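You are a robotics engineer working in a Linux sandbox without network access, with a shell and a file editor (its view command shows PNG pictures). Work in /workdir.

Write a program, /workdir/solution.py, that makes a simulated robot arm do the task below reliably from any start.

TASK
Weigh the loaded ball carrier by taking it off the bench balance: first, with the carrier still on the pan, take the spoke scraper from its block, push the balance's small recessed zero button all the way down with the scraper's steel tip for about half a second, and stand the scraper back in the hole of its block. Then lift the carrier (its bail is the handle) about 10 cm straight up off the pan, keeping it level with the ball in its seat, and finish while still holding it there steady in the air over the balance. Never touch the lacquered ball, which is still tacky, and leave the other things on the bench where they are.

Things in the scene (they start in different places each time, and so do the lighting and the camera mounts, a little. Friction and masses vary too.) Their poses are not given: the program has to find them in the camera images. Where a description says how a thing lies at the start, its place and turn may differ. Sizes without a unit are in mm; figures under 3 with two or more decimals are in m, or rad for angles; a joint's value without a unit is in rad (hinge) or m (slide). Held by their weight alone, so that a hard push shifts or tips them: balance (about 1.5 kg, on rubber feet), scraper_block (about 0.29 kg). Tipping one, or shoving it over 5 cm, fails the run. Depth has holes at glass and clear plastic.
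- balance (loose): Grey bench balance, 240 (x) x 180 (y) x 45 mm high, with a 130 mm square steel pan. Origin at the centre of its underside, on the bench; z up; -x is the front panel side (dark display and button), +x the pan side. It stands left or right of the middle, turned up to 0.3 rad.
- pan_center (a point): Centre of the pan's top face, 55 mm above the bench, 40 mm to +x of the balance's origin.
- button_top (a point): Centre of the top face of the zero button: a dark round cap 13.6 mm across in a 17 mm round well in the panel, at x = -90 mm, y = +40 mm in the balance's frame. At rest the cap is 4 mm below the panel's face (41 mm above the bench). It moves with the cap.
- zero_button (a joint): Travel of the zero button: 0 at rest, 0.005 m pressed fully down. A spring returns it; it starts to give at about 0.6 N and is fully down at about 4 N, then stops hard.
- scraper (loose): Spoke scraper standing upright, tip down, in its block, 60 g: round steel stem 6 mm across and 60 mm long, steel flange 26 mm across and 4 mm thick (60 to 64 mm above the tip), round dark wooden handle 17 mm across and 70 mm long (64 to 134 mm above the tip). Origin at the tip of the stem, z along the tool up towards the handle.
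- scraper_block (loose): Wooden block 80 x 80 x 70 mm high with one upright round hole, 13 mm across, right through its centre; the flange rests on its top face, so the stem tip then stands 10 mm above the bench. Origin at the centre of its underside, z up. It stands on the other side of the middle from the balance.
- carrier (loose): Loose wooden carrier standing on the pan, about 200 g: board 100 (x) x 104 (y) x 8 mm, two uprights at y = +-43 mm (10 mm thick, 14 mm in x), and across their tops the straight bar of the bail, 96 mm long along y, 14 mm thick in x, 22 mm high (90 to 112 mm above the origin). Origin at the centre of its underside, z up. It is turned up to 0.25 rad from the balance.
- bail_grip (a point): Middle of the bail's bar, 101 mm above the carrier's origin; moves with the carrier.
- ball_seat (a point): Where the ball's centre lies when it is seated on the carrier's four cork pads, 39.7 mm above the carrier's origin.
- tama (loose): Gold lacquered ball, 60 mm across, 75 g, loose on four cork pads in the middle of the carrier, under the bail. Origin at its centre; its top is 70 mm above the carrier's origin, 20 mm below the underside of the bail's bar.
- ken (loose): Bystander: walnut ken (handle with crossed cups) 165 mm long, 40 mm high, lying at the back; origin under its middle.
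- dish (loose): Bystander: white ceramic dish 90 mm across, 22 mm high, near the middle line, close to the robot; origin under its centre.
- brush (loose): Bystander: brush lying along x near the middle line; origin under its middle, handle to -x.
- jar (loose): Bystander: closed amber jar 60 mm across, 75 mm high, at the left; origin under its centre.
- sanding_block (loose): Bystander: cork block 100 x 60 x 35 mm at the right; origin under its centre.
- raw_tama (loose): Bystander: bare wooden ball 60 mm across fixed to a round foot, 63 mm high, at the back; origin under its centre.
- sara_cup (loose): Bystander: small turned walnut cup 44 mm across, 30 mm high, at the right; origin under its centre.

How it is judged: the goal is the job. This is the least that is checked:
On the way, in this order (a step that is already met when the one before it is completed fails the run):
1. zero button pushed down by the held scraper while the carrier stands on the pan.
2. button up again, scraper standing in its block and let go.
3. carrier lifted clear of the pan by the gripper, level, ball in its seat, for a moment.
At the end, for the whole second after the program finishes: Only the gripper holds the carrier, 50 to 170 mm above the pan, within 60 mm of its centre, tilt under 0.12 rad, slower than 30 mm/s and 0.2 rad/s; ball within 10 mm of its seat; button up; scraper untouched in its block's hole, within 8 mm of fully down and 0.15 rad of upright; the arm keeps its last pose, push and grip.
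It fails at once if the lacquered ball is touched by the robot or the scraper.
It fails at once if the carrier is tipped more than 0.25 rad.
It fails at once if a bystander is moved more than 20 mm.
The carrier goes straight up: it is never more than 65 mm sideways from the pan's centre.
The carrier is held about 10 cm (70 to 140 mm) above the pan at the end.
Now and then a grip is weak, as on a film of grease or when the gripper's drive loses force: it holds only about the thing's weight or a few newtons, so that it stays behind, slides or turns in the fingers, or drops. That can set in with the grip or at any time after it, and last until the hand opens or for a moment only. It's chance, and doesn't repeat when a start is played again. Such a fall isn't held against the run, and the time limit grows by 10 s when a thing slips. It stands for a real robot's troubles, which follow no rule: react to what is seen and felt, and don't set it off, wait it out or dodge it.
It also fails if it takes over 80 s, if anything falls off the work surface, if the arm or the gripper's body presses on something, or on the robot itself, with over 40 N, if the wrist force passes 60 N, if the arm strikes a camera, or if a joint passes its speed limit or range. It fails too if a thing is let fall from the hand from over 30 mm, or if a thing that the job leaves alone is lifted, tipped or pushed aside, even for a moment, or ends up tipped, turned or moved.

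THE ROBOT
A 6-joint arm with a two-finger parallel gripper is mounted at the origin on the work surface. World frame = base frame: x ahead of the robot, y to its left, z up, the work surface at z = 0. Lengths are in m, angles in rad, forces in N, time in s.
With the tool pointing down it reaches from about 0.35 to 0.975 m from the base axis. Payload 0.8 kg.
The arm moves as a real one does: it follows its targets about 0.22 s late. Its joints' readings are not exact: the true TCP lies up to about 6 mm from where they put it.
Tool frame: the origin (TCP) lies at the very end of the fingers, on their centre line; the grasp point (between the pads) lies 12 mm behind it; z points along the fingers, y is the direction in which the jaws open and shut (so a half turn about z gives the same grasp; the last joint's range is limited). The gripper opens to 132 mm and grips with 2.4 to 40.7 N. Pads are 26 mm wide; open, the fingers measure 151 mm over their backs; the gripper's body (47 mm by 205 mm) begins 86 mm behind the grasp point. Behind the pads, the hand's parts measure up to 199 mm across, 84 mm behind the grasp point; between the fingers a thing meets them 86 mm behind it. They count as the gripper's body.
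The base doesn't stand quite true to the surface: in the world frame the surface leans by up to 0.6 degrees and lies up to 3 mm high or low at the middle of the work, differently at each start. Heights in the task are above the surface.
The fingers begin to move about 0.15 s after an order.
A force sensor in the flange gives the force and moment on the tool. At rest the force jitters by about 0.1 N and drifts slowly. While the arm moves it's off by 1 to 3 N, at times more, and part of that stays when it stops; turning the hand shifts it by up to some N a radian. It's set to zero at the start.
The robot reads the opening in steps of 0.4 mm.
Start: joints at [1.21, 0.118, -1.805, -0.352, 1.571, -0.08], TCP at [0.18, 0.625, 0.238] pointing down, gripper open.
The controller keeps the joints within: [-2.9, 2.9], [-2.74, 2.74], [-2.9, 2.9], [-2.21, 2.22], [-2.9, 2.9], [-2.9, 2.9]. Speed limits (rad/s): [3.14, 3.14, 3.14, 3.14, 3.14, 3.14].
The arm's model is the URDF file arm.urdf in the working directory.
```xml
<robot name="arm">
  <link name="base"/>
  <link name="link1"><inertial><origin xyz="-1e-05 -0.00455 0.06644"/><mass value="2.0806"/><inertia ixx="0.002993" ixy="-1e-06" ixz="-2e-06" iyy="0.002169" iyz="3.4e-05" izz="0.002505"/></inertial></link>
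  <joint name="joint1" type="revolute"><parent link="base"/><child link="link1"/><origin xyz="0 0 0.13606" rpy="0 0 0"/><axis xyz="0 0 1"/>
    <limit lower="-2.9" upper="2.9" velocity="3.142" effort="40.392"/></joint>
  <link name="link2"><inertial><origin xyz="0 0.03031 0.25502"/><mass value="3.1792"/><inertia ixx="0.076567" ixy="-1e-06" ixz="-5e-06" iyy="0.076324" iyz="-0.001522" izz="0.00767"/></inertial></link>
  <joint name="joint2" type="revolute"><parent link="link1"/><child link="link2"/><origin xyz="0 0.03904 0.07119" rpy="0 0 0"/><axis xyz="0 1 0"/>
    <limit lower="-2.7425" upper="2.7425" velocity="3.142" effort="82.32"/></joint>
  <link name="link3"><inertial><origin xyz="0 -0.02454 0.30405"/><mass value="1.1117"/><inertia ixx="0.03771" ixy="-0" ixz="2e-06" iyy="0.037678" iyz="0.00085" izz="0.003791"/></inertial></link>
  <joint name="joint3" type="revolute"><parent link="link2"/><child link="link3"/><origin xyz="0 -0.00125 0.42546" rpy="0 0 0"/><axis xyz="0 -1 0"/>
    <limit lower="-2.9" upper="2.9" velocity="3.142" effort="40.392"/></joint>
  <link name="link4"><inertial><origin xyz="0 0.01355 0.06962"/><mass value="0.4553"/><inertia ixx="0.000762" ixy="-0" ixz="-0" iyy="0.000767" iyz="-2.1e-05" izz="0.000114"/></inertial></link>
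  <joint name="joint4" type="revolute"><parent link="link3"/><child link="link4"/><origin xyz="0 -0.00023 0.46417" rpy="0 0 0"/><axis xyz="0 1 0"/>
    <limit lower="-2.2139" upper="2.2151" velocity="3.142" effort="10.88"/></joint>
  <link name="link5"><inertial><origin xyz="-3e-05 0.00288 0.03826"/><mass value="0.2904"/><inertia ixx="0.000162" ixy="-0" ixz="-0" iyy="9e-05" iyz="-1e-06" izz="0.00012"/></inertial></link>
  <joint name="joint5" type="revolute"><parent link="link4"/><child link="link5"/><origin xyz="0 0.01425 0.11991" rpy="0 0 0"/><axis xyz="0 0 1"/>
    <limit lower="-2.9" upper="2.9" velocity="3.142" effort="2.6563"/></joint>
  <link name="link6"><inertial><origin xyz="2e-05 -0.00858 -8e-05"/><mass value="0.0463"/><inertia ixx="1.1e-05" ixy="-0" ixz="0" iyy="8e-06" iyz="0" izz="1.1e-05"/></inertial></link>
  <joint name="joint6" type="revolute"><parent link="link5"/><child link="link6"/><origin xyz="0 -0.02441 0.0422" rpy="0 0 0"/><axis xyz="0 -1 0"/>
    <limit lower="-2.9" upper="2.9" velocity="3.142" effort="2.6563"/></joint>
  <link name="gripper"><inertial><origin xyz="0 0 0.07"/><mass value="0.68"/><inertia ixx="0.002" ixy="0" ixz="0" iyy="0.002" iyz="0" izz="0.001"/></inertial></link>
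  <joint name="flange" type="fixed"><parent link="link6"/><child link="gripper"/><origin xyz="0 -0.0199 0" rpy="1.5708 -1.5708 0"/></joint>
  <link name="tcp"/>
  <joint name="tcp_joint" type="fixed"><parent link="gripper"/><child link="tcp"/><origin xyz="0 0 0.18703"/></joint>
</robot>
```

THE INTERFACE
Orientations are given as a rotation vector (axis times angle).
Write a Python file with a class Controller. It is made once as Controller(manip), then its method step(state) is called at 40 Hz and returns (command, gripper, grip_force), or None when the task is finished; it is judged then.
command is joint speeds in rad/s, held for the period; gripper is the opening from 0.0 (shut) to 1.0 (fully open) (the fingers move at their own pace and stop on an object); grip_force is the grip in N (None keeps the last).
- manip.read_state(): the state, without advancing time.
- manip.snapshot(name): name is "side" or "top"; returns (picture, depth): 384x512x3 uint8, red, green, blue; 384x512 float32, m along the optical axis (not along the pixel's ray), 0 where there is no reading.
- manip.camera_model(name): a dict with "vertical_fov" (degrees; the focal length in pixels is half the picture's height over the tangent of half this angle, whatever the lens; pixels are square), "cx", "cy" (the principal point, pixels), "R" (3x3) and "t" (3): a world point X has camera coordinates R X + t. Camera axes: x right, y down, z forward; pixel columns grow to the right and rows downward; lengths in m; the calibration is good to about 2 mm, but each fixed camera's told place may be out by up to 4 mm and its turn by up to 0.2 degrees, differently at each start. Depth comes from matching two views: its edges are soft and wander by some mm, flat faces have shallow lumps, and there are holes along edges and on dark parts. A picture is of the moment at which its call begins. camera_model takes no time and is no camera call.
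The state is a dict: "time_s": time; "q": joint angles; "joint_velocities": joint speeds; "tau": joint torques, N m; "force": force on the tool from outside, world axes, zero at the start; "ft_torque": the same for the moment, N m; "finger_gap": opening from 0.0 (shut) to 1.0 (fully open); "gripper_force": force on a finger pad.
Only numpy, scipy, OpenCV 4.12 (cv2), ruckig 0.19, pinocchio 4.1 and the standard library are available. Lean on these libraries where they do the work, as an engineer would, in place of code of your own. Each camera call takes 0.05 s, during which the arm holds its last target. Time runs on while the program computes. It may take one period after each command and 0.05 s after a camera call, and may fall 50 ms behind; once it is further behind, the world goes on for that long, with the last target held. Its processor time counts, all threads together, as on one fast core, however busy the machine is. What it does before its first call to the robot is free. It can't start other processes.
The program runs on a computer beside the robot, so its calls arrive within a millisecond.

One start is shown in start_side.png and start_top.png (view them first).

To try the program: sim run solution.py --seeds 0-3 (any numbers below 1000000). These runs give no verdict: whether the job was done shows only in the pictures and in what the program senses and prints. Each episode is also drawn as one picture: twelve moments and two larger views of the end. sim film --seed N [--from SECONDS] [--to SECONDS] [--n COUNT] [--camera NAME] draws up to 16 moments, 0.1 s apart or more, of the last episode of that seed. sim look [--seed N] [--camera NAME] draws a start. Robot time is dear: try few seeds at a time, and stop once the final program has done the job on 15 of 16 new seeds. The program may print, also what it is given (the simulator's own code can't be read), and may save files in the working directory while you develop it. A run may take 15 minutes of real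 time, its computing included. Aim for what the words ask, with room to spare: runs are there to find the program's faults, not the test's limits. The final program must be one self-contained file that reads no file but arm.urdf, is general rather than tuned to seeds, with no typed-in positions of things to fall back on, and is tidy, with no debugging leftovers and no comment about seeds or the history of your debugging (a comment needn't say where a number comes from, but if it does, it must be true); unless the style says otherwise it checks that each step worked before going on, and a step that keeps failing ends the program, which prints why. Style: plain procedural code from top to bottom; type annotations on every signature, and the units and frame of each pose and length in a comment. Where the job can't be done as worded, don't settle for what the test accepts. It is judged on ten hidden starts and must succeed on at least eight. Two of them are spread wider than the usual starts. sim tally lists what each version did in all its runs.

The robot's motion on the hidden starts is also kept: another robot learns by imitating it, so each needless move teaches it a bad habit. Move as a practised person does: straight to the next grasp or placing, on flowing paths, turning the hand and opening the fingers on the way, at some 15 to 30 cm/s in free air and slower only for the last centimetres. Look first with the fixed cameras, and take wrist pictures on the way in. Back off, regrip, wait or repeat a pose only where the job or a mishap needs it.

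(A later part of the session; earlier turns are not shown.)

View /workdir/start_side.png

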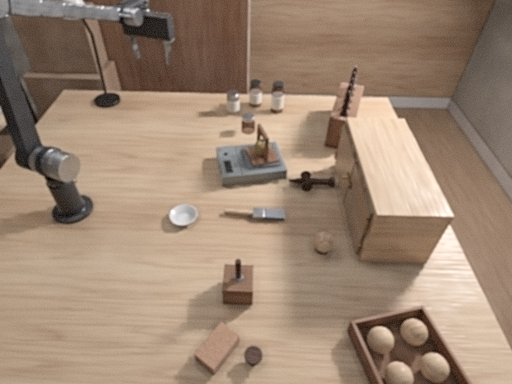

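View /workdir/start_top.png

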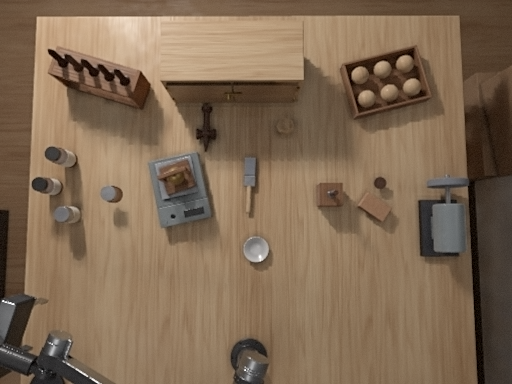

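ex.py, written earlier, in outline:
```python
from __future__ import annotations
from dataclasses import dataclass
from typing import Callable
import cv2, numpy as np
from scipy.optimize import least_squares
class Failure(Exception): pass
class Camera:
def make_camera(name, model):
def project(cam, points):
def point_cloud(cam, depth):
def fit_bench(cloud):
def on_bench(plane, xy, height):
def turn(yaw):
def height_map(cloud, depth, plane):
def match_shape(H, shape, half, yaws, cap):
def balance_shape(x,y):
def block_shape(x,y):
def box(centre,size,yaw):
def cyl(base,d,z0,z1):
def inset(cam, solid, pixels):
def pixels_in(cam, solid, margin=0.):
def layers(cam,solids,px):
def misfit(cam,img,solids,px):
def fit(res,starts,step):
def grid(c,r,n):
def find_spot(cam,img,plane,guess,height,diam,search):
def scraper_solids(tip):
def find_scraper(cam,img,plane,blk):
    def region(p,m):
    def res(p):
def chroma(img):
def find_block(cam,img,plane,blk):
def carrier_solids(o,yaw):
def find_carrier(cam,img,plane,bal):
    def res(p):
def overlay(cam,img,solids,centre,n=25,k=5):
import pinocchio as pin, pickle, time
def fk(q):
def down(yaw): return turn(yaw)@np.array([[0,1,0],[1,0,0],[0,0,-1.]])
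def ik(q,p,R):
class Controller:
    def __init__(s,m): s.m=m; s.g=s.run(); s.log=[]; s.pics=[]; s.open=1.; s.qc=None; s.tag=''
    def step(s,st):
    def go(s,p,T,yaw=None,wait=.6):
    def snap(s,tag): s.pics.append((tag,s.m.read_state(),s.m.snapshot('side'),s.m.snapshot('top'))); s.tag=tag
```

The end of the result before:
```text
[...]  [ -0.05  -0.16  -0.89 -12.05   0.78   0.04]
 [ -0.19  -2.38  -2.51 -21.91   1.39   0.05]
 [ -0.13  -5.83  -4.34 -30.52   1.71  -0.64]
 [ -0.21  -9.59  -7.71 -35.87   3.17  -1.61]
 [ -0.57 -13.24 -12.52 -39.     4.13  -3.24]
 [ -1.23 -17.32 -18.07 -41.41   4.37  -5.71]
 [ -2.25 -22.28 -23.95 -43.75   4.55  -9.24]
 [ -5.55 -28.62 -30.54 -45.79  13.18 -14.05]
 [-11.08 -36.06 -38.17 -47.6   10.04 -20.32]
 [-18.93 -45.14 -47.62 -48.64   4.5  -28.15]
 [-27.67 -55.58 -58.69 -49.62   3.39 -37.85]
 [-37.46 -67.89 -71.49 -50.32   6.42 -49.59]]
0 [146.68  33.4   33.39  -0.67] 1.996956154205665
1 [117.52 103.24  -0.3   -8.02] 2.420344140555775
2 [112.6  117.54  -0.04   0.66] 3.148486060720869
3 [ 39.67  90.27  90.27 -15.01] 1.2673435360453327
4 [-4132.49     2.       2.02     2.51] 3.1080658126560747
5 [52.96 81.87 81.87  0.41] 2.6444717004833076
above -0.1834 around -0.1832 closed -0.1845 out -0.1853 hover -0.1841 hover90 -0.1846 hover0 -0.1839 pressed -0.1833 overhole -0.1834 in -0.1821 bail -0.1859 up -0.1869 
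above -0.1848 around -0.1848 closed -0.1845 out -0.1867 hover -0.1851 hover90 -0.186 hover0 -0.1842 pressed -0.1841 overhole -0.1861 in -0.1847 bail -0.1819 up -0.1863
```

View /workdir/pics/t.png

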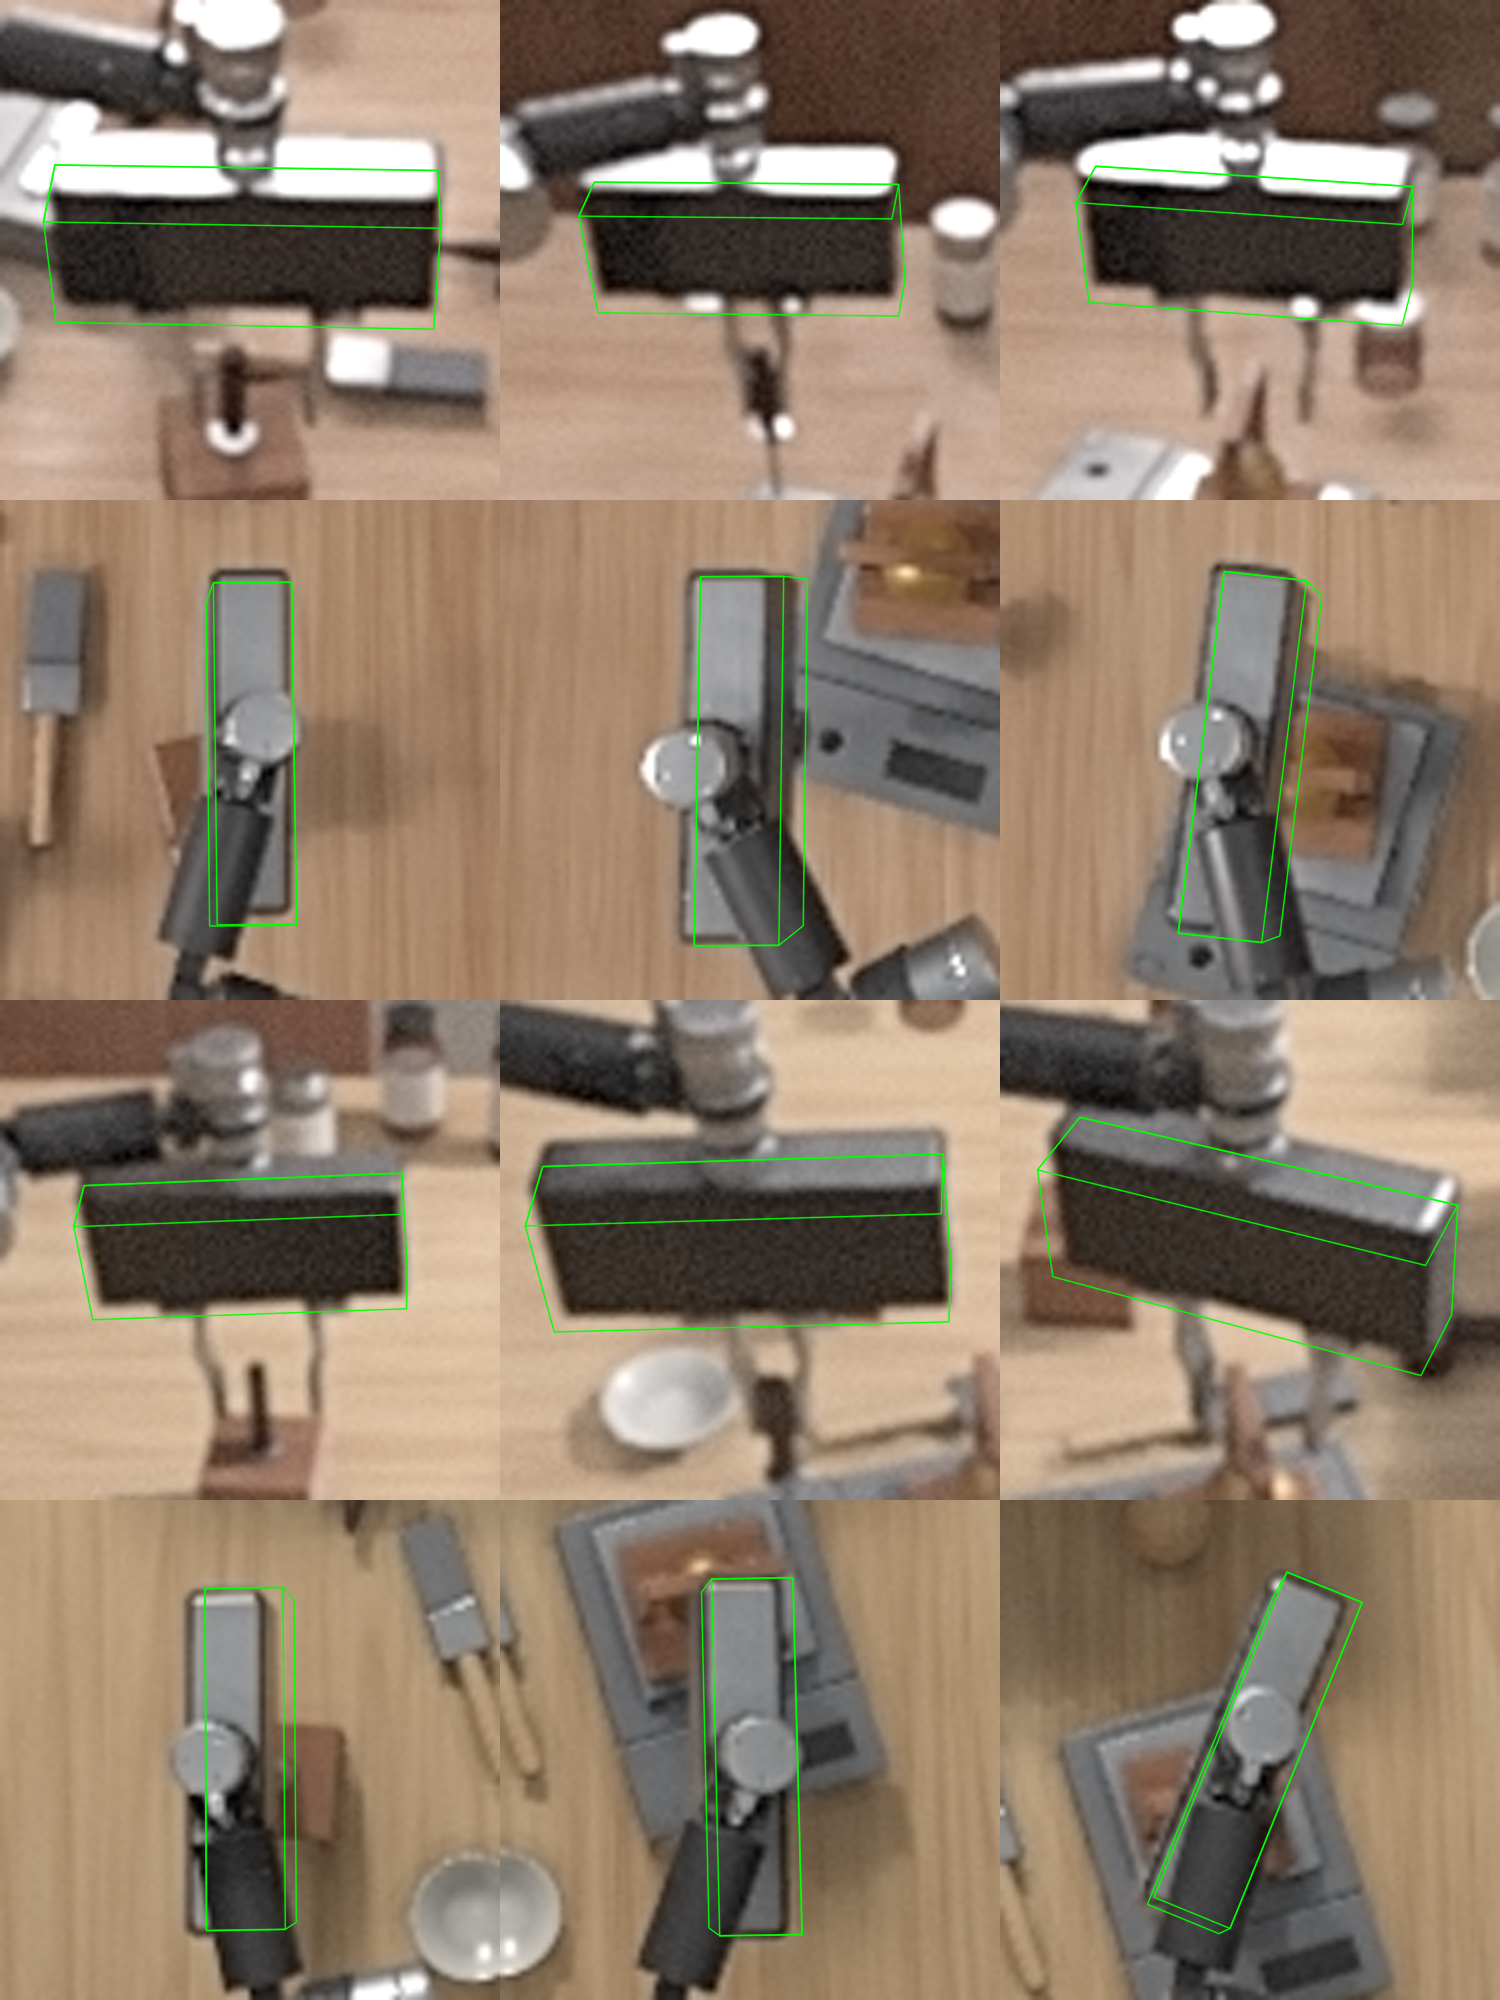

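```bash
cd /workdir; cat > per2.py <<'E'
from ex import *
import glob
np.set_printoptions(suppress=True,linewidth=200,precision=1)
def tbox(P,R,lo,hi): return P+np.array([[x,y,z] for x in(lo[0],hi[0]) for y in(lo[1],hi[1]) for z in(lo[2],hi[2])])@R.T
def misfit2(cam,img,solids,px,ref=None):
    A=layers(cam,solids,px); b=img[px[:,1],px[:,0]].astype(float)
    if ref is None:
        return (A@np.linalg.solve(A.T@A+1e-3*np.eye(A.shape[1]),A.T@b)-b).ravel()
    back=A[:,-1:]*ref[px[:,1],px[:,0]]; A=A[:,:-1]
    both=np.c_[b,back]; both=both-A@np.linalg.solve(A.T@A+1e-3*np.eye(A.shape[1]),A.T@both)
    b,back=both[:,:3],both[:,3:]
    return (b-back*((b*back).sum()/(back*back).sum())).ravel()
D=np.array([.0225,.100,.106,.185,.0205,.098])
def body(P,R,D=D):
    return [tbox(P,R,(-D[4],-D[5],-D[3]),(D[4],D[5],-D[3])),tbox(P,R,(-D[0],-D[1],-D[2]),(D[0],D[1],-D[3]))]
def arm_solids(q,off):
    fk(q); a=DATA.oMi[4].translation+off; b=DATA.oMi[6].translation+off; P,R=fk(q); P=P+off
    C=np.array([[x,y,z] for x in(-1,1) for y in(-1,1) for z in(-1,1)])
    S=np.vstack([RING,RING[:,[0,2,1]],RING[:,[2,0,1]]])
    return [np.vstack([a+S*.04,b+S*.032]),cyl(P-R[:,2]*.187,.06,0,.07)]
def hand_px(cam,q,off,band):
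    P,R=fk(q);P=P+off; s=body(P,R)
    px=pixels_in(cam,s[1],band)
    k=inset(cam,s[1],px)<band
    if cam.name=='top':
        k|=abs(inset(cam,s[0],px))<band
    else:
        k&=inset(cam,tbox(P,R,(-.03,-.12,-.18),(.03,.12,-.21)),px)<-2
        k&=inset(cam,tbox(P,R,(-.03,-.065,-.08),(.03,.065,-.13)),px)<0
    for a in arm_solids(q,off): k&=inset(cam,a,px)<-1
    return px[k]
if __name__=='__main__':
  items=[]
  for f in sorted(glob.glob('data/ex_*')):
    log,pics,info=pickle.load(open(f,'rb'))
    cams={c:make_camera(c,info[c]) for c in('side','top')}
    refs={'side':pics[0][2][0].astype(float),'top':pics[0][3][0].astype(float)}
    rows=[]
    for p in pics[1:]:
        if p[0]=='hover90':continue
        q=p[1]['q'];P,R=fk(q); ims={'side':p[2][0],'top':p[3][0]}; off=np.zeros(3)
        t=time.process_time()
        for band in(6,3):
            pxs={c:hand_px(cams[c],q,off,band) for c in cams}
            def res(x,D=D,P=P,R=R,ims=ims,pxs=pxs,cams=cams,refs=refs):
                s=body(P+x,R,D)
                return np.r_[misfit2(cams['top'],ims['top'],s,pxs['top'],refs['top']),misfit2(cams['side'],ims['side'],s[1:],pxs['side'],refs['side'])]
            off,e=fit(res,[off],.002)
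        t=time.process_time()-t
        r=least_squares(lambda x:res(x[:3]/1000,np.r_[x[3:5]/1000,D[2:4],x[5:]/1000]),np.r_[off,D[:2],D[4:]]*1000,diff_step=None,loss='soft_l1',f_scale=10,jac='3-point') if 0 else None
        def g(d): 
            x=np.r_[off,D[:2],D[4:]]+(d-1)*.002
            return res(x[:3],np.r_[x[3:5],D[2:4],x[5:]])
        r=least_squares(g,np.ones(7),diff_step=.05,loss='soft_l1',f_scale=10)
        print(p[0].ljust(9),P*1000,off*1000,round(e,1),round(t,3),[len(v) for v in pxs.values()],(np.r_[off,D[:2],D[4:]]+(r.x-1)*.002)*1000)
        if p[0] in('around','hover','bail'):
          for c in cams:
            im=ims[c].copy(); im[pxs[c][:,1],pxs[c][:,0],2]+=40
            rows.append(overlay(cams[c],im,body(P+off,R)+[cyl(P+off,.002,0,0)],P+UP*.1,n=55,k=3))
    items.append(np.hstack(rows))
  cv2.imwrite('pics/t.png',np.vstack(items))
E
OMP_NUM_THREADS=1 python3 per2.py
```

View /workdir/pics/t.png

```text
above     [ 577.8 -121.1  173.8] [2.1 2.2 3.6] 26.6 0.07 [406, 505] [ 2.   2.5  3.1 21.9 99.2 18.8 98.9]
around    [ 578.3 -121.3   93.5] [1.4 1.8 3.2] 16.3 0.048 [358, 476] [  1.3   2.2   2.2  21.8 100.1  19.   99.7]
closed    [ 577.6 -121.1   92.4] [1.5 1.6 3.6] 17.7 0.062 [361, 483] [  1.4   2.    2.5  21.7 100.   18.9 100.3]
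out       [ 577.3 -120.3  192.8] [1.9 2.2 3.2] 20.1 0.059 [405, 541] [ 1.8  2.5  2.8 22.1 99.5 18.9 98.9]
hover     [383.3 251.3 145.1] [1.2 3.6 3.5] 18.6 0.055 [301, 867] [  2.6   3.5   3.7  23.2 101.2  19.9  97.3]
hover0    [383.2 251.3 144.9] [1.2 3.6 3.5] 18.7 0.062 [306, 865] [  1.7   3.5   3.6  23.1 100.9  19.9  97.9]
pressed   [387.6 253.8 128.4] [0.5 3.7 3.8] 18.5 0.061 [293, 844] [ 0.2  3.5  4.3 22.9 99.5 20.1 98.8]
overhole  [ 577.8 -121.1  163.6] [2.  2.2 2.6] 22.2 0.06 [389, 486] [ 2.1  2.5  2.4 22.1 99.2 18.6 98.9]
in        [ 581.2 -121.8   91.5] [1.4 1.8 3.6] 16.5 0.061 [359, 497] [  1.3   2.2   2.6  21.7 100.1  18.9 100.8]
bail      [505.7 175.5 153.2] [0.8 4.4 3.2] 16.0 0.065 [321, 740] [ 0.7  4.2  3.9 23.2 99.4 19.5 97.8]
up        [504.7 175.3 252.8] [2.8 4.4 2.4] 15.1 0.068 [361, 839] [  2.9   4.2   2.7  23.1 101.8  19.6  97.2]
above     [501.2 152.9 180.9] [ 0.6 10.6 -4.9] 19.3 0.066 [346, 624] [  0.   10.2  -4.3  22.8  99.   18.5 101.3]
around    [502.6 153.2 100. ] [ 0.8 11.3 -6. ] 14.4 0.055 [315, 571] [ 0.8 10.7 -4.9 23.1 99.3 18.4 98.1]
closed    [502.1 153.7  99.5] [ 0.7 11.2 -5.8] 16.0 0.06 [315, 579] [ 0.8 10.6 -4.7 23.2 99.3 18.6 97.7]
out       [500.3 152.6 200. ] [ 0.2 10.8 -5.1] 19.0 0.062 [355, 642] [ -0.4  10.3  -4.4  22.8  98.8  18.6 102.6]
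hover     [ 492.3 -135.7  149.2] [ 2.1  7.9 -5.3] 14.6 0.061 [373, 557] [ 2.2  8.1 -4.5 23.5 99.6 18.7 97.1]
hover0    [ 492.2 -135.6  149. ] [ 2.7  5.6 -5.4] 20.5 0.074 [327, 660] [  2.    6.2  -7.4  19.4 100.1  19.1  95. ]
pressed   [ 496.4 -132.6  125. ] [ 2.6  5.7 -6.3] 19.3 0.065 [326, 633] [  2.    6.4  -8.4  19.5 100.   19.   95.3]
overhole  [501.3 153.  170.6] [-1.1 10.  -4.3] 18.8 0.057 [258, 870] [ -1.9  10.5  -4.9  22.1 102.4  19.1  98.1]
in        [506.1 153.4  99.7] [-0.4 10.7 -7.3] 18.5 0.059 [235, 802] [ -1.2  11.2  -7.3  21.2 102.3  19.4  98.4]
bail      [ 620.  -137.   156.8] [ 2.3  7.3 -6.6] 16.1 0.057 [348, 497] [-0.4  9.  -1.9 25.3 93.3 18.4 97.2]
up        [ 618.1 -136.4  256.9] [ 3.6  6.6 -4.7] 20.8 0.061 [401, 557] [ 2.8  7.  -6.4 19.7 99.8 19.5 96.1]
```

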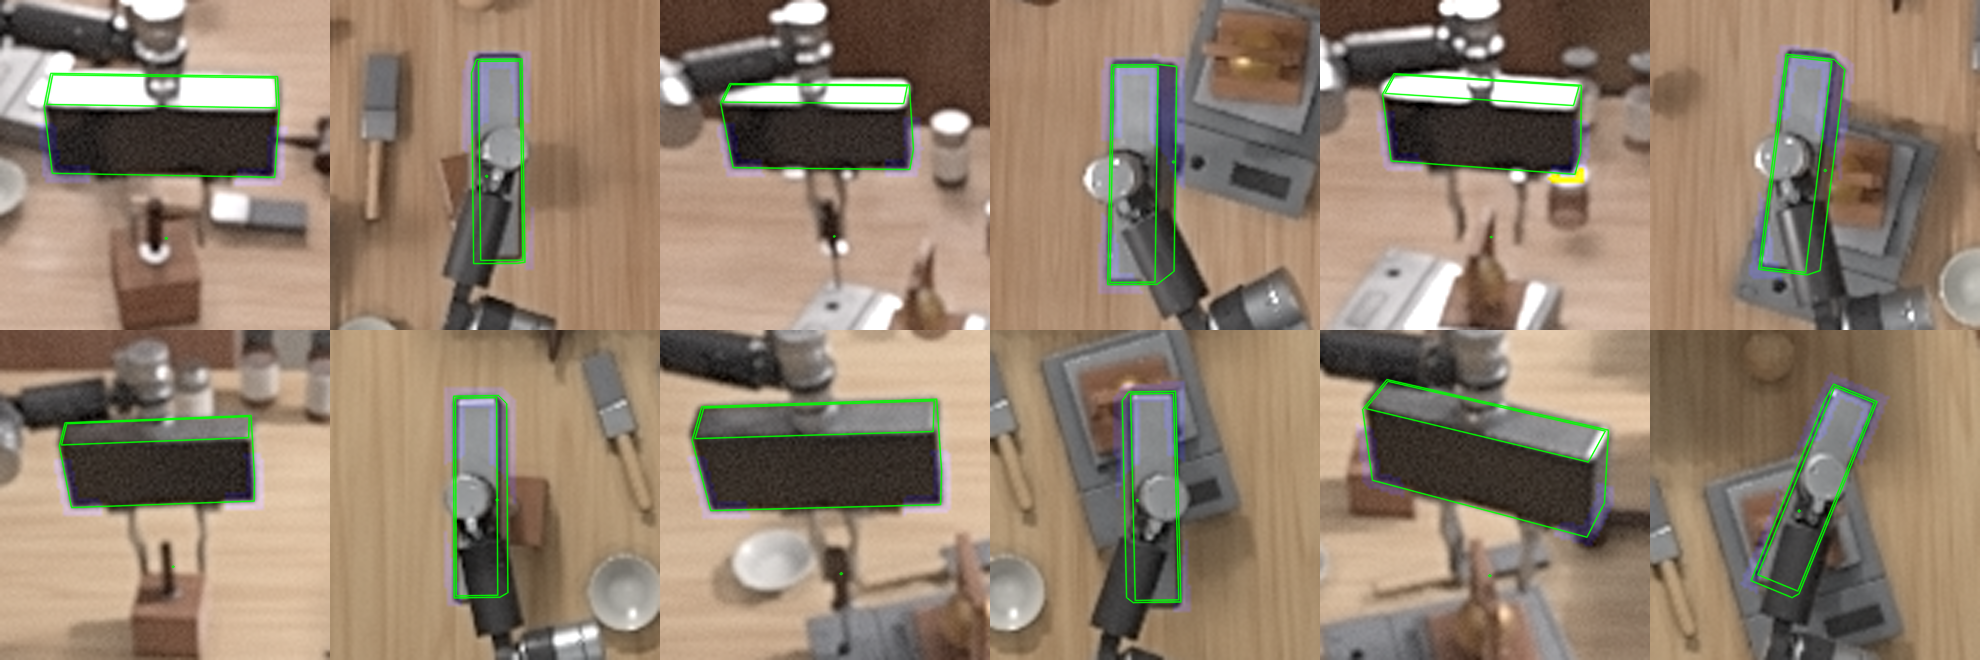

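```bash
cd /workdir; cat > t4.py <<'E'
from per2 import *
def tint(img):
    f=img.astype(float)+1
    return 765*f/f.sum(2,keepdims=True)
def block_fit(cam,img,pl,p,mode):
    for band in (4,2.5):
        top=box(on_bench(pl,p,.07),(.08,.08,0),p[2]); whole=box(on_bench(pl,p,.035),(.08,.08,.07),p[2])
        px=pixels_in(cam,whole,band); px=px[inset(cam,top,px)<band]
        px=px[inset(cam,cyl(on_bench(pl,p,0),.026,.07,.144),px)<0]
        rel=px-project(cam,on_bench(pl,p,.07)); sec=(((np.arctan2(-rel[:,0],-rel[:,1])-p[2])/(np.pi/4))%8).astype(int)
        def res(p):
            s=[box(on_bench(pl,p,.07),(.08,.08,0),p[2]),box(on_bench(pl,p,.035),(.08,.08,.07),p[2])]
            A=layers(cam,s,px); S=np.eye(8)[sec]
            A=np.c_[A[:,:1],A[:,1:2]*np.eye(4)[(sec+1)//2%4],A[:,2:]*S]
            b=img[px[:,1],px[:,0]].astype(float); m=b.mean(0); b=b-m
            return (A@np.linalg.solve(A.T@A+.05*np.eye(A.shape[1]),A.T@b)-b).ravel()
        p,e=fit(res,[p],np.array([.002,.002,.04]))
    return p
def flange_fit(cam,img,pl,p):
    c=tint(img); g=(c[...,:1]-c[...,2:])
    px=pixels_in(cam,box(on_bench(pl,p,.07),(.06,.06,0),p[2]))
    def res(p):
        t=on_bench(pl,p,.01)
        return misfit2(cam,g,[cyl(t,.015,.064,.134),cyl(t,.026,.06,.064)],px)
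    return fit(res,[p[:2]],.002)[0]
def side_fit(cam,img,pl,k,dims=(.016,.134)):
    p=k[:2]
    for m,st in((.035,grid(p,.012,7)),(.014,None)):
        tip=on_bench(pl,p,.01)
        px=pixels_in(cam,np.vstack([cyl(tip,.026+m,.062,.062),cyl(tip,.017+m,.134,.134)]))
        def res(p):
            t=on_bench(pl,p,.01)
            return misfit2(cam,img,[cyl(t,.017,.134,.134),cyl(t,.017,.064,.134),cyl(t,.026,.06,.064),box(t+.06*UP,(.08,.08,0),k[2])],px)
        p=min(st,key=lambda p:(res(p)**2).sum()) if st else fit(res,[p],.002)[0]
    return p
if __name__=='__main__':
  tiles=[]
  for i in range(8):
    d=pickle.load(open(f'data/s{i}.pkl','rb'))
    cam=make_camera('top',d['top_m']); img,dep=d['top'][0]; sc=make_camera('side',d['side_m']); simg=d['side'][0][0]
    cl=point_cloud(cam,dep); pl=fit_bench(cl); H=height_map(cl,dep,pl)
    spl=fit_bench(point_cloud(sc,d['side'][0][1]))
    bal,e1=match_shape(H,balance_shape,.175,np.arange(-.5,.51,.04),.065)
    blk,e2=match_shape(H,block_shape,.085,np.arange(-.8,.8,.1),.11)
    k0,e=find_block(cam,img,pl,blk)
    k=block_fit(cam,img,pl,k0,0); f=flange_fit(cam,img,pl,k0)
    g=bal[:2]+turn(bal[2])[:2,:2]@[-.09,.04]
    b=find_spot(cam,img,pl,g,.044,.016,.015)[0];bs=find_spot(sc,simg,spl,g,.044,.016,.015)[0]
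    s=side_fit(sc,simg,spl,k)
    print(i,'depth',(blk-k)*1000,'chroma',(k0-k)*1000,'flange',(f-k[:2])*1000,'side',(s-(bs-b)-k[:2])*1000)
    tiles.append(np.vstack([overlay(cam,x,[box(on_bench(pl,k,.07),(.08,.08,0),k[2]),cyl(on_bench(pl,f,.01),.026,.064,.064),cyl(on_bench(pl,f,.01),.017,.134,.134)],on_bench(pl,k,.07),n=20,k=6) for x in(img,np.clip((tint(img)-(255,240,170))*(1.5,4,2)+(0,100,100),0,255))]+[overlay(sc,simg,scraper_solids(on_bench(spl,s,.01)),on_bench(spl,s,.1),n=20,k=6),overlay(sc,simg,[],on_bench(spl,s,.1),n=20,k=6)]))
    if i<2:
        log,pics,info=pickle.load(open(sorted(glob.glob('data/ex_*'))[i],'rb'))
        h=[p for p in pics if p[0]=='hover'][0]; print('  hole',(find_spot(cam,h[3][0],pl,k,.07,.013,.012)[0]-k[:2])*1000)
  cv2.imwrite('pics/t.png',np.hstack(tiles))
E
OMP_NUM_THREADS=1 python3 t4.py
```

View /workdir/pics/t.png

```text
0 depth [ 1.5  1.4 82.6] chroma [-1.   1.5 -5.3] flange [-4.8 11.4] side [-2.3 10.5]
  hole [6.5 8.7]
1 depth [  2.9   3.  -10.4] chroma [-1.3  1.   6.8] flange [2.6 3.6] side [ 0.8 -1. ]
  hole [3.9 1.8]
2 depth [ 1.4 -0.4 33.5] chroma [ 0.2 -5.7 47.8] flange [1.2 9.3] side [5.3 2.3]
3 depth [  0.9   4.3 -69.6] chroma [ 2.2 -0.8 52.6] flange [1.7 4.1] side [0.6 8.7]
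4 depth [ 0.4 -4.  19.2] chroma [ 1.  -6.8 64.1] flange [1.1 2.6] side [4.  3.5]
5 depth [-5.6  1.2 83.2] chroma [-2.3 -0.3 -1. ] flange [1.6 2.3] side [-1.5 -5.5]
6 depth [ 2.3 -9.8 56.7] chroma [  4.8  -6.3 -10. ] flange [ 0.4 -2. ] side [  2.3 -13.7]
7 depth [  1.5   5.7 -24.6] chroma [ 1.2 -0.5  2. ] flange [2.1 3.7] side [1.1 7.7]
```

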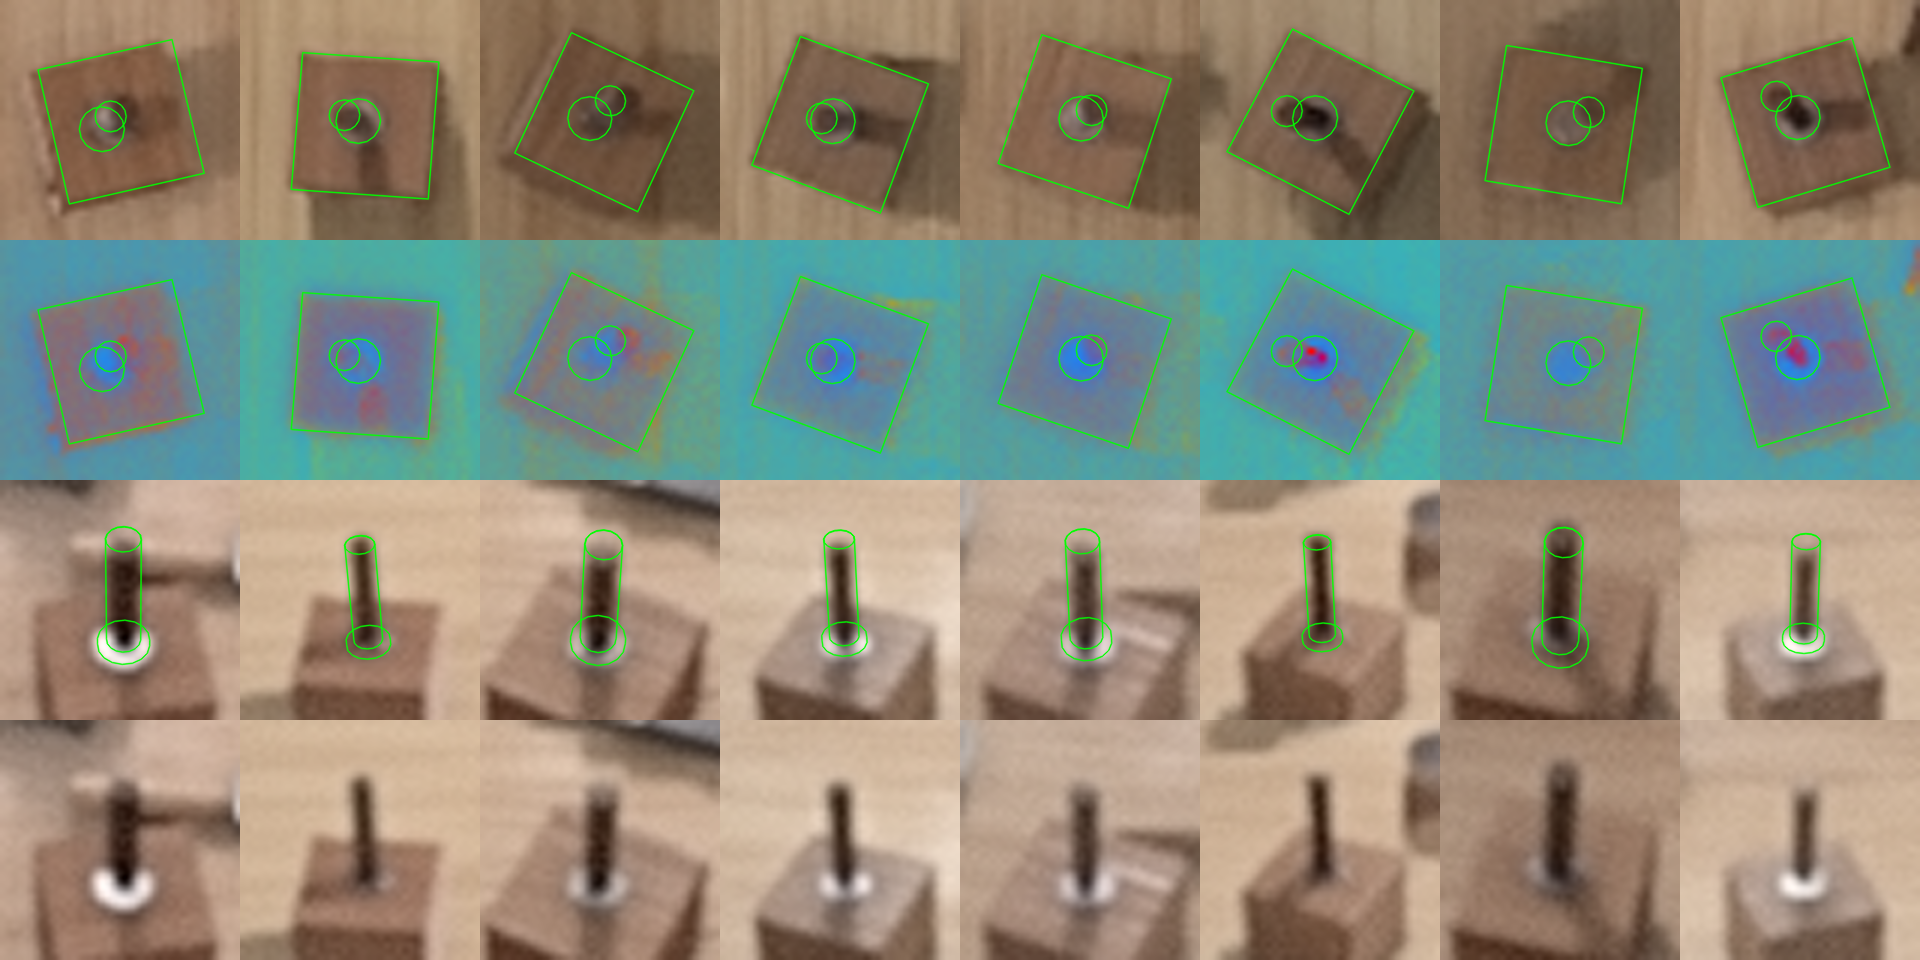

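```bash
cd /workdir; cat > t5.py <<'E'
from t4 import *
rows=[]
for f in sorted(glob.glob('data/ex_*')):
    log,pics,info=pickle.load(open(f,'rb')); P={p[0]:p for p in pics}
    cam=make_camera('top',info['top']); c=on_bench(info['pl'],info['k'],.07)
    rows.append(np.hstack([overlay(cam,np.clip(P[t][3][0]*1.5,0,255),[cyl(c,.001,0,0)],c,n=20,k=12) for t in('start','hover','hover0','bail')]))
cv2.imwrite('pics/t.png',np.vstack(rows))
E
python3 t5.py
```

View /workdir/pics/t.png

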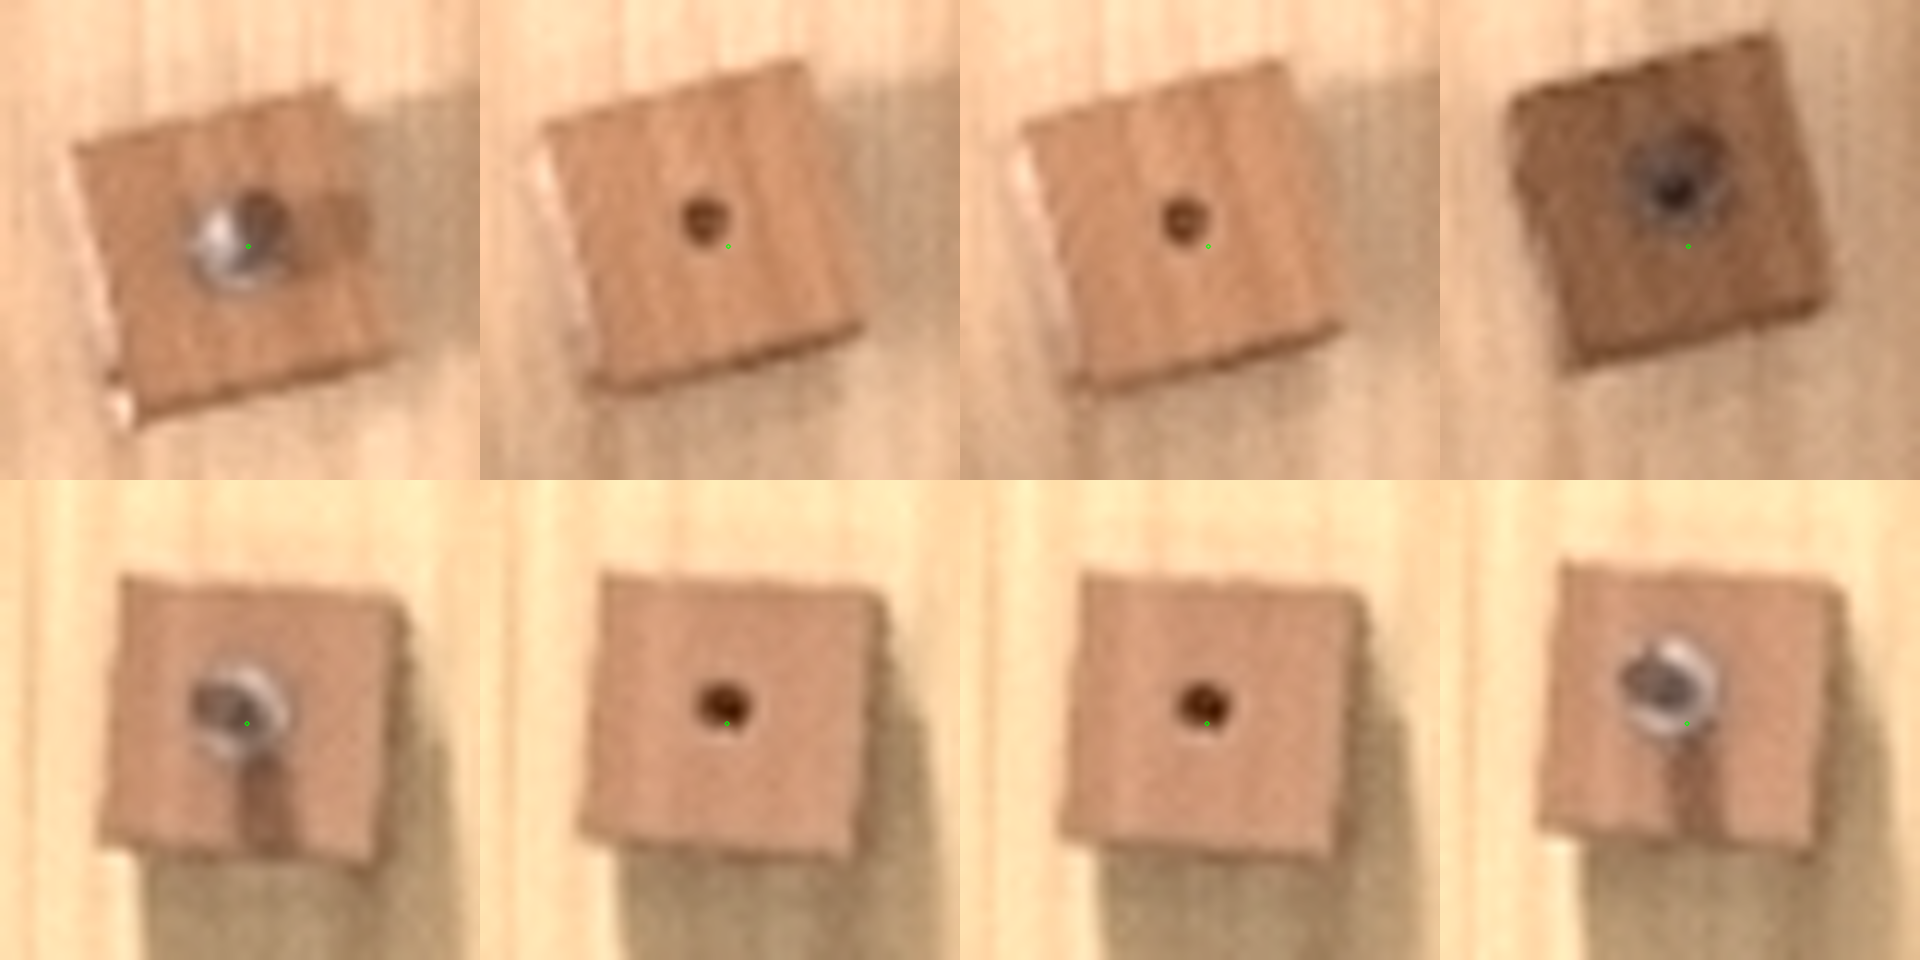

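```bash
cd /workdir; cat > t6.py <<'E'
from t4 import *
S=np.array([1.21, 0.118, -1.805, -0.352, 1.571, -0.08])
for f in sorted(glob.glob('data/ex_*')):
    log,pics,info=pickle.load(open(f,'rb'))
    t=np.array([l['time_s'] for l in log])
    for p in pics[1:]:
        l=log[np.searchsorted(t,p[1]['time_s']-1e-6)]
        qc=l['qc']-log[0]['qc']+S
        print(p[0].ljust(9),(l['q']-qc)*1000,(fk(l['q'])[0]-fk(qc)[0])*1000,l['force'])
    if f==sorted(glob.glob('data/ex_*'))[1]:
        for l in log:
            if l['tag']=='hover0': print('%.2f'%l['time_s'],fk(l['q'])[0]*1000,l['force'])
E
python3 t6.py | awk 'NR<26||NR%3==0'
```

```text
above     [ 0.1 -0.3  0.9  0.3 -0.2 -0.1] [ 0.3 -0.1  0.6] [-2.7 -0.   0.2]
around    [ 0.  -0.3  0.6  0.3  0.   0.2] [ 0.3 -0.1  0.4] [-2.3  0.6  0.3]
closed    [ 0.1  0.6 -0.6  0.3 -0.5  0.5] [-0.5  0.1 -0.7] [-1.9  0.8 -1.1]
out       [ 1.1  0.3 -0.2  0.3 -0.2  0.5] [-0.   0.6 -0.3] [-2.3  0.  -1. ]
hover     [ 0.2 -0.2  0.6  0.3 -0.4  0.2] [0.2 0.1 0.4] [-1.9  0.2  0.1]
hover90   [ 0.2 -0.   0.4  0.2 -0.   0.4] [0.1 0.1 0.2] [-9.6 -8.1 -0.5]
hover0    [ 0.2 -0.   0.4  0.3 -0.   1. ] [0.1 0.1 0.2] [-2.8 -0.1 -0.5]
pressed   [  0.2  -2.7   7.1  -5.3   0.9 -11.1] [4.3 2.5 6. ] [-4.  -1.3  8.5]
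overhole  [ 0.1 -0.2  0.7  0.3 -0.1  0.2] [ 0.3 -0.   0.5] [-2.9  0.3 -0.4]
in        [  0.7 -13.8   8.   12.4  -0.5  -1.8] [ 3.1 -0.6 10.1] [-4.8  1.   5.6]
bail      [ 0.4 -0.2  0.6  0.3 -0.8  0.2] [0.2 0.1 0.4] [-1.2  0.5  0.8]
up        [ 0.4  0.1  0.2  0.4 -0.3  0.2] [-0.   0.1  0. ] [-1.7  0.3 -3.3]
above     [ 0.1 -0.3  1.   0.4 -0.1  0.1] [0.3 0.1 0.7] [ 0.9  1.  -0.6]
around    [ 0.1 -0.3  0.6  0.3 -0.   0.1] [0.3 0.1 0.4] [ 0.2  0.9 -0.8]
closed    [ 0.7  0.  -0.   0.4  1.2 -0.1] [-0.3  0.6 -0.1] [ 0.7  0.1 -0.6]
out       [ 0.   0.3 -0.3  0.3 -0.7  0. ] [-0.1 -0.2 -0.4] [ 0.6  0.8 -1.9]
hover     [ 0.2 -0.2  0.6  0.3 -0.2  0.2] [ 0.2 -0.1  0.4] [ 0.6  1.3 -0.5]
hover90   [  0.2  -0.    0.4   0.3   0.1 606.6] [0.2 0.1 0.2] [ 1.3  5.2 -1.4]
hover0    [  0.2   0.    0.4   0.2   0.  607.4] [0.2 0.  0.2] [-1.7 -0.8 -1.2]
pressed   [ 10.2  -2.6   4.9  -1.4  -3.5 607.6] [3.9 3.2 4.2] [-5.4  0.5  8.6]
overhole  [  0.3  -0.2   0.7   0.3  -0.3 606.6] [0.2 0.1 0.4] [-1.5 -0.8 -1.4]
in        [  0.5 -15.5   9.3  14.3  -2.9 610.8] [ 3.5  0.3 10.5] [-3.1 -1.4  4.9]
bail      [  0.   -0.2   0.6   0.3  -0.2 606.6] [ 0.2 -0.1  0.4] [-1.  -0.6 -0.8]
up        [  0.1   0.1   0.2   0.4  -0.  606.6] [ 0.  0. -0.] [-0.5 -0.8 -4.5]
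17.88 [ 492.2 -135.6  149. ] [-2.  -0.8 -1.3]
17.93 [ 492.2 -135.6  149. ] [-2.  -0.6 -1.2]
18.00 [ 492.2 -135.6  149. ] [-2.1 -0.4 -1. ]
18.07 [ 492.4 -135.6  148.8] [-1.8 -0.3 -0.9]
18.15 [ 492.2 -135.6  148. ] [-1.4 -1.  -1.2]
18.23 [ 491.9 -135.5  146.9] [-2.1 -1.7 -0.9]
18.30 [ 492.  -135.6  146.3] [-1.3 -1.2 -1.2]
18.38 [ 492.2 -135.6  145.7] [-1.7 -1.4 -0.7]
18.45 [ 492.2 -135.6  145. ] [-2.5 -1.  -1.1]
18.52 [ 492.2 -135.6  144.2] [-2.2 -0.9 -0.9]
18.60 [ 492.3 -135.6  143.5] [-2.1 -1.  -1.4]
18.68 [ 492.3 -135.6  142.8] [-1.3 -1.5 -1.4]
18.75 [ 492.3 -135.6  142. ] [-1.4 -1.5 -1.1]
18.82 [ 492.3 -135.7  141.3] [-1.3 -1.3 -1.3]
18.90 [ 492.3 -135.7  140.5] [-1.5 -1.7 -0.9]
18.98 [ 492.4 -135.7  139.8] [-1.5 -1.4 -1.1]
19.05 [ 492.3 -135.7  139. ] [-1.6 -1.3 -1.7]
19.12 [ 492.4 -135.7  138.3] [-2.  -2.  -1.8]
19.20 [ 492.4 -135.7  137.5] [-1.9 -1.4 -1. ]
19.27 [ 492.4 -135.7  136.8] [-1.  -1.4 -1.5]
19.35 [ 492.4 -135.7  136. ] [-1.3 -0.9 -1.6]
19.43 [ 492.4 -135.8  135.2] [-1.1 -1.3 -1.4]
19.50 [ 492.4 -135.7  134.5] [-1.7 -1.3 -1. ]
19.57 [ 492.4 -135.8  133.7] [-1.4 -1.2 -1.5]
19.65 [ 492.5 -135.8  133. ] [-2.1 -1.1 -1.2]
19.73 [ 492.5 -135.8  132.2] [-2.3 -1.1 -1.5]
19.80 [ 492.5 -135.8  131.5] [-1.5 -1.8 -1.4]
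19.88 [ 492.6 -135.8  130.8] [-1.8 -1.4 -1.2]
19.95 [ 492.8 -135.8  130.3] [-2.3 -1.1 -0.4]
20.02 [ 492.8 -135.8  129.7] [-2.6 -0.8 -0.4]
20.10 [ 492.9 -135.8  129. ] [-3.  -0.6 -0.3]
20.18 [ 493.1 -135.8  128.4] [-3.1 -0.3  1.1]
20.25 [ 493.1 -135.8  127.7] [-3.  -0.5  1.1]
20.32 [ 493.2 -135.7  127. ] [-3.1 -0.5  1.4]
20.40 [ 493.3 -135.7  126.4] [-3.4 -0.4  1.7]
20.48 [ 493.5 -135.5  125.7] [-3.2 -0.4  2.6]
20.55 [ 494.1 -135.2  125.6] [-3.8 -0.4  4.9]
20.62 [ 494.6 -134.6  125.4] [-4.9 -1.3  6.1]
20.70 [ 495.4 -133.5  125.2] [-4.8 -0.3  8.1]
20.77 [ 496.  -132.4  125.1] [-5.6  0.6  8.1]
20.85 [ 496.1 -132.8  125. ] [-5.8 -0.1  8.1]
20.93 [ 496.3 -132.7  125. ] [-5.8  0.1  8.4]
21.00 [ 496.4 -132.5  125. ] [-5.5  0.9  8.5]
21.07 [ 496.4 -132.7  125. ] [-5.8  0.2  8.7]
21.15 [ 496.4 -132.6  125. ] [-5.6  0.3  8.1]
21.23 [ 496.4 -132.6  125. ] [-5.5  0.2  8.1]
21.30 [ 496.4 -132.6  125. ] [-5.6  0.5  8.5]
21.38 [ 496.4 -132.6  125. ] [-5.6  0.2  8.5]
```

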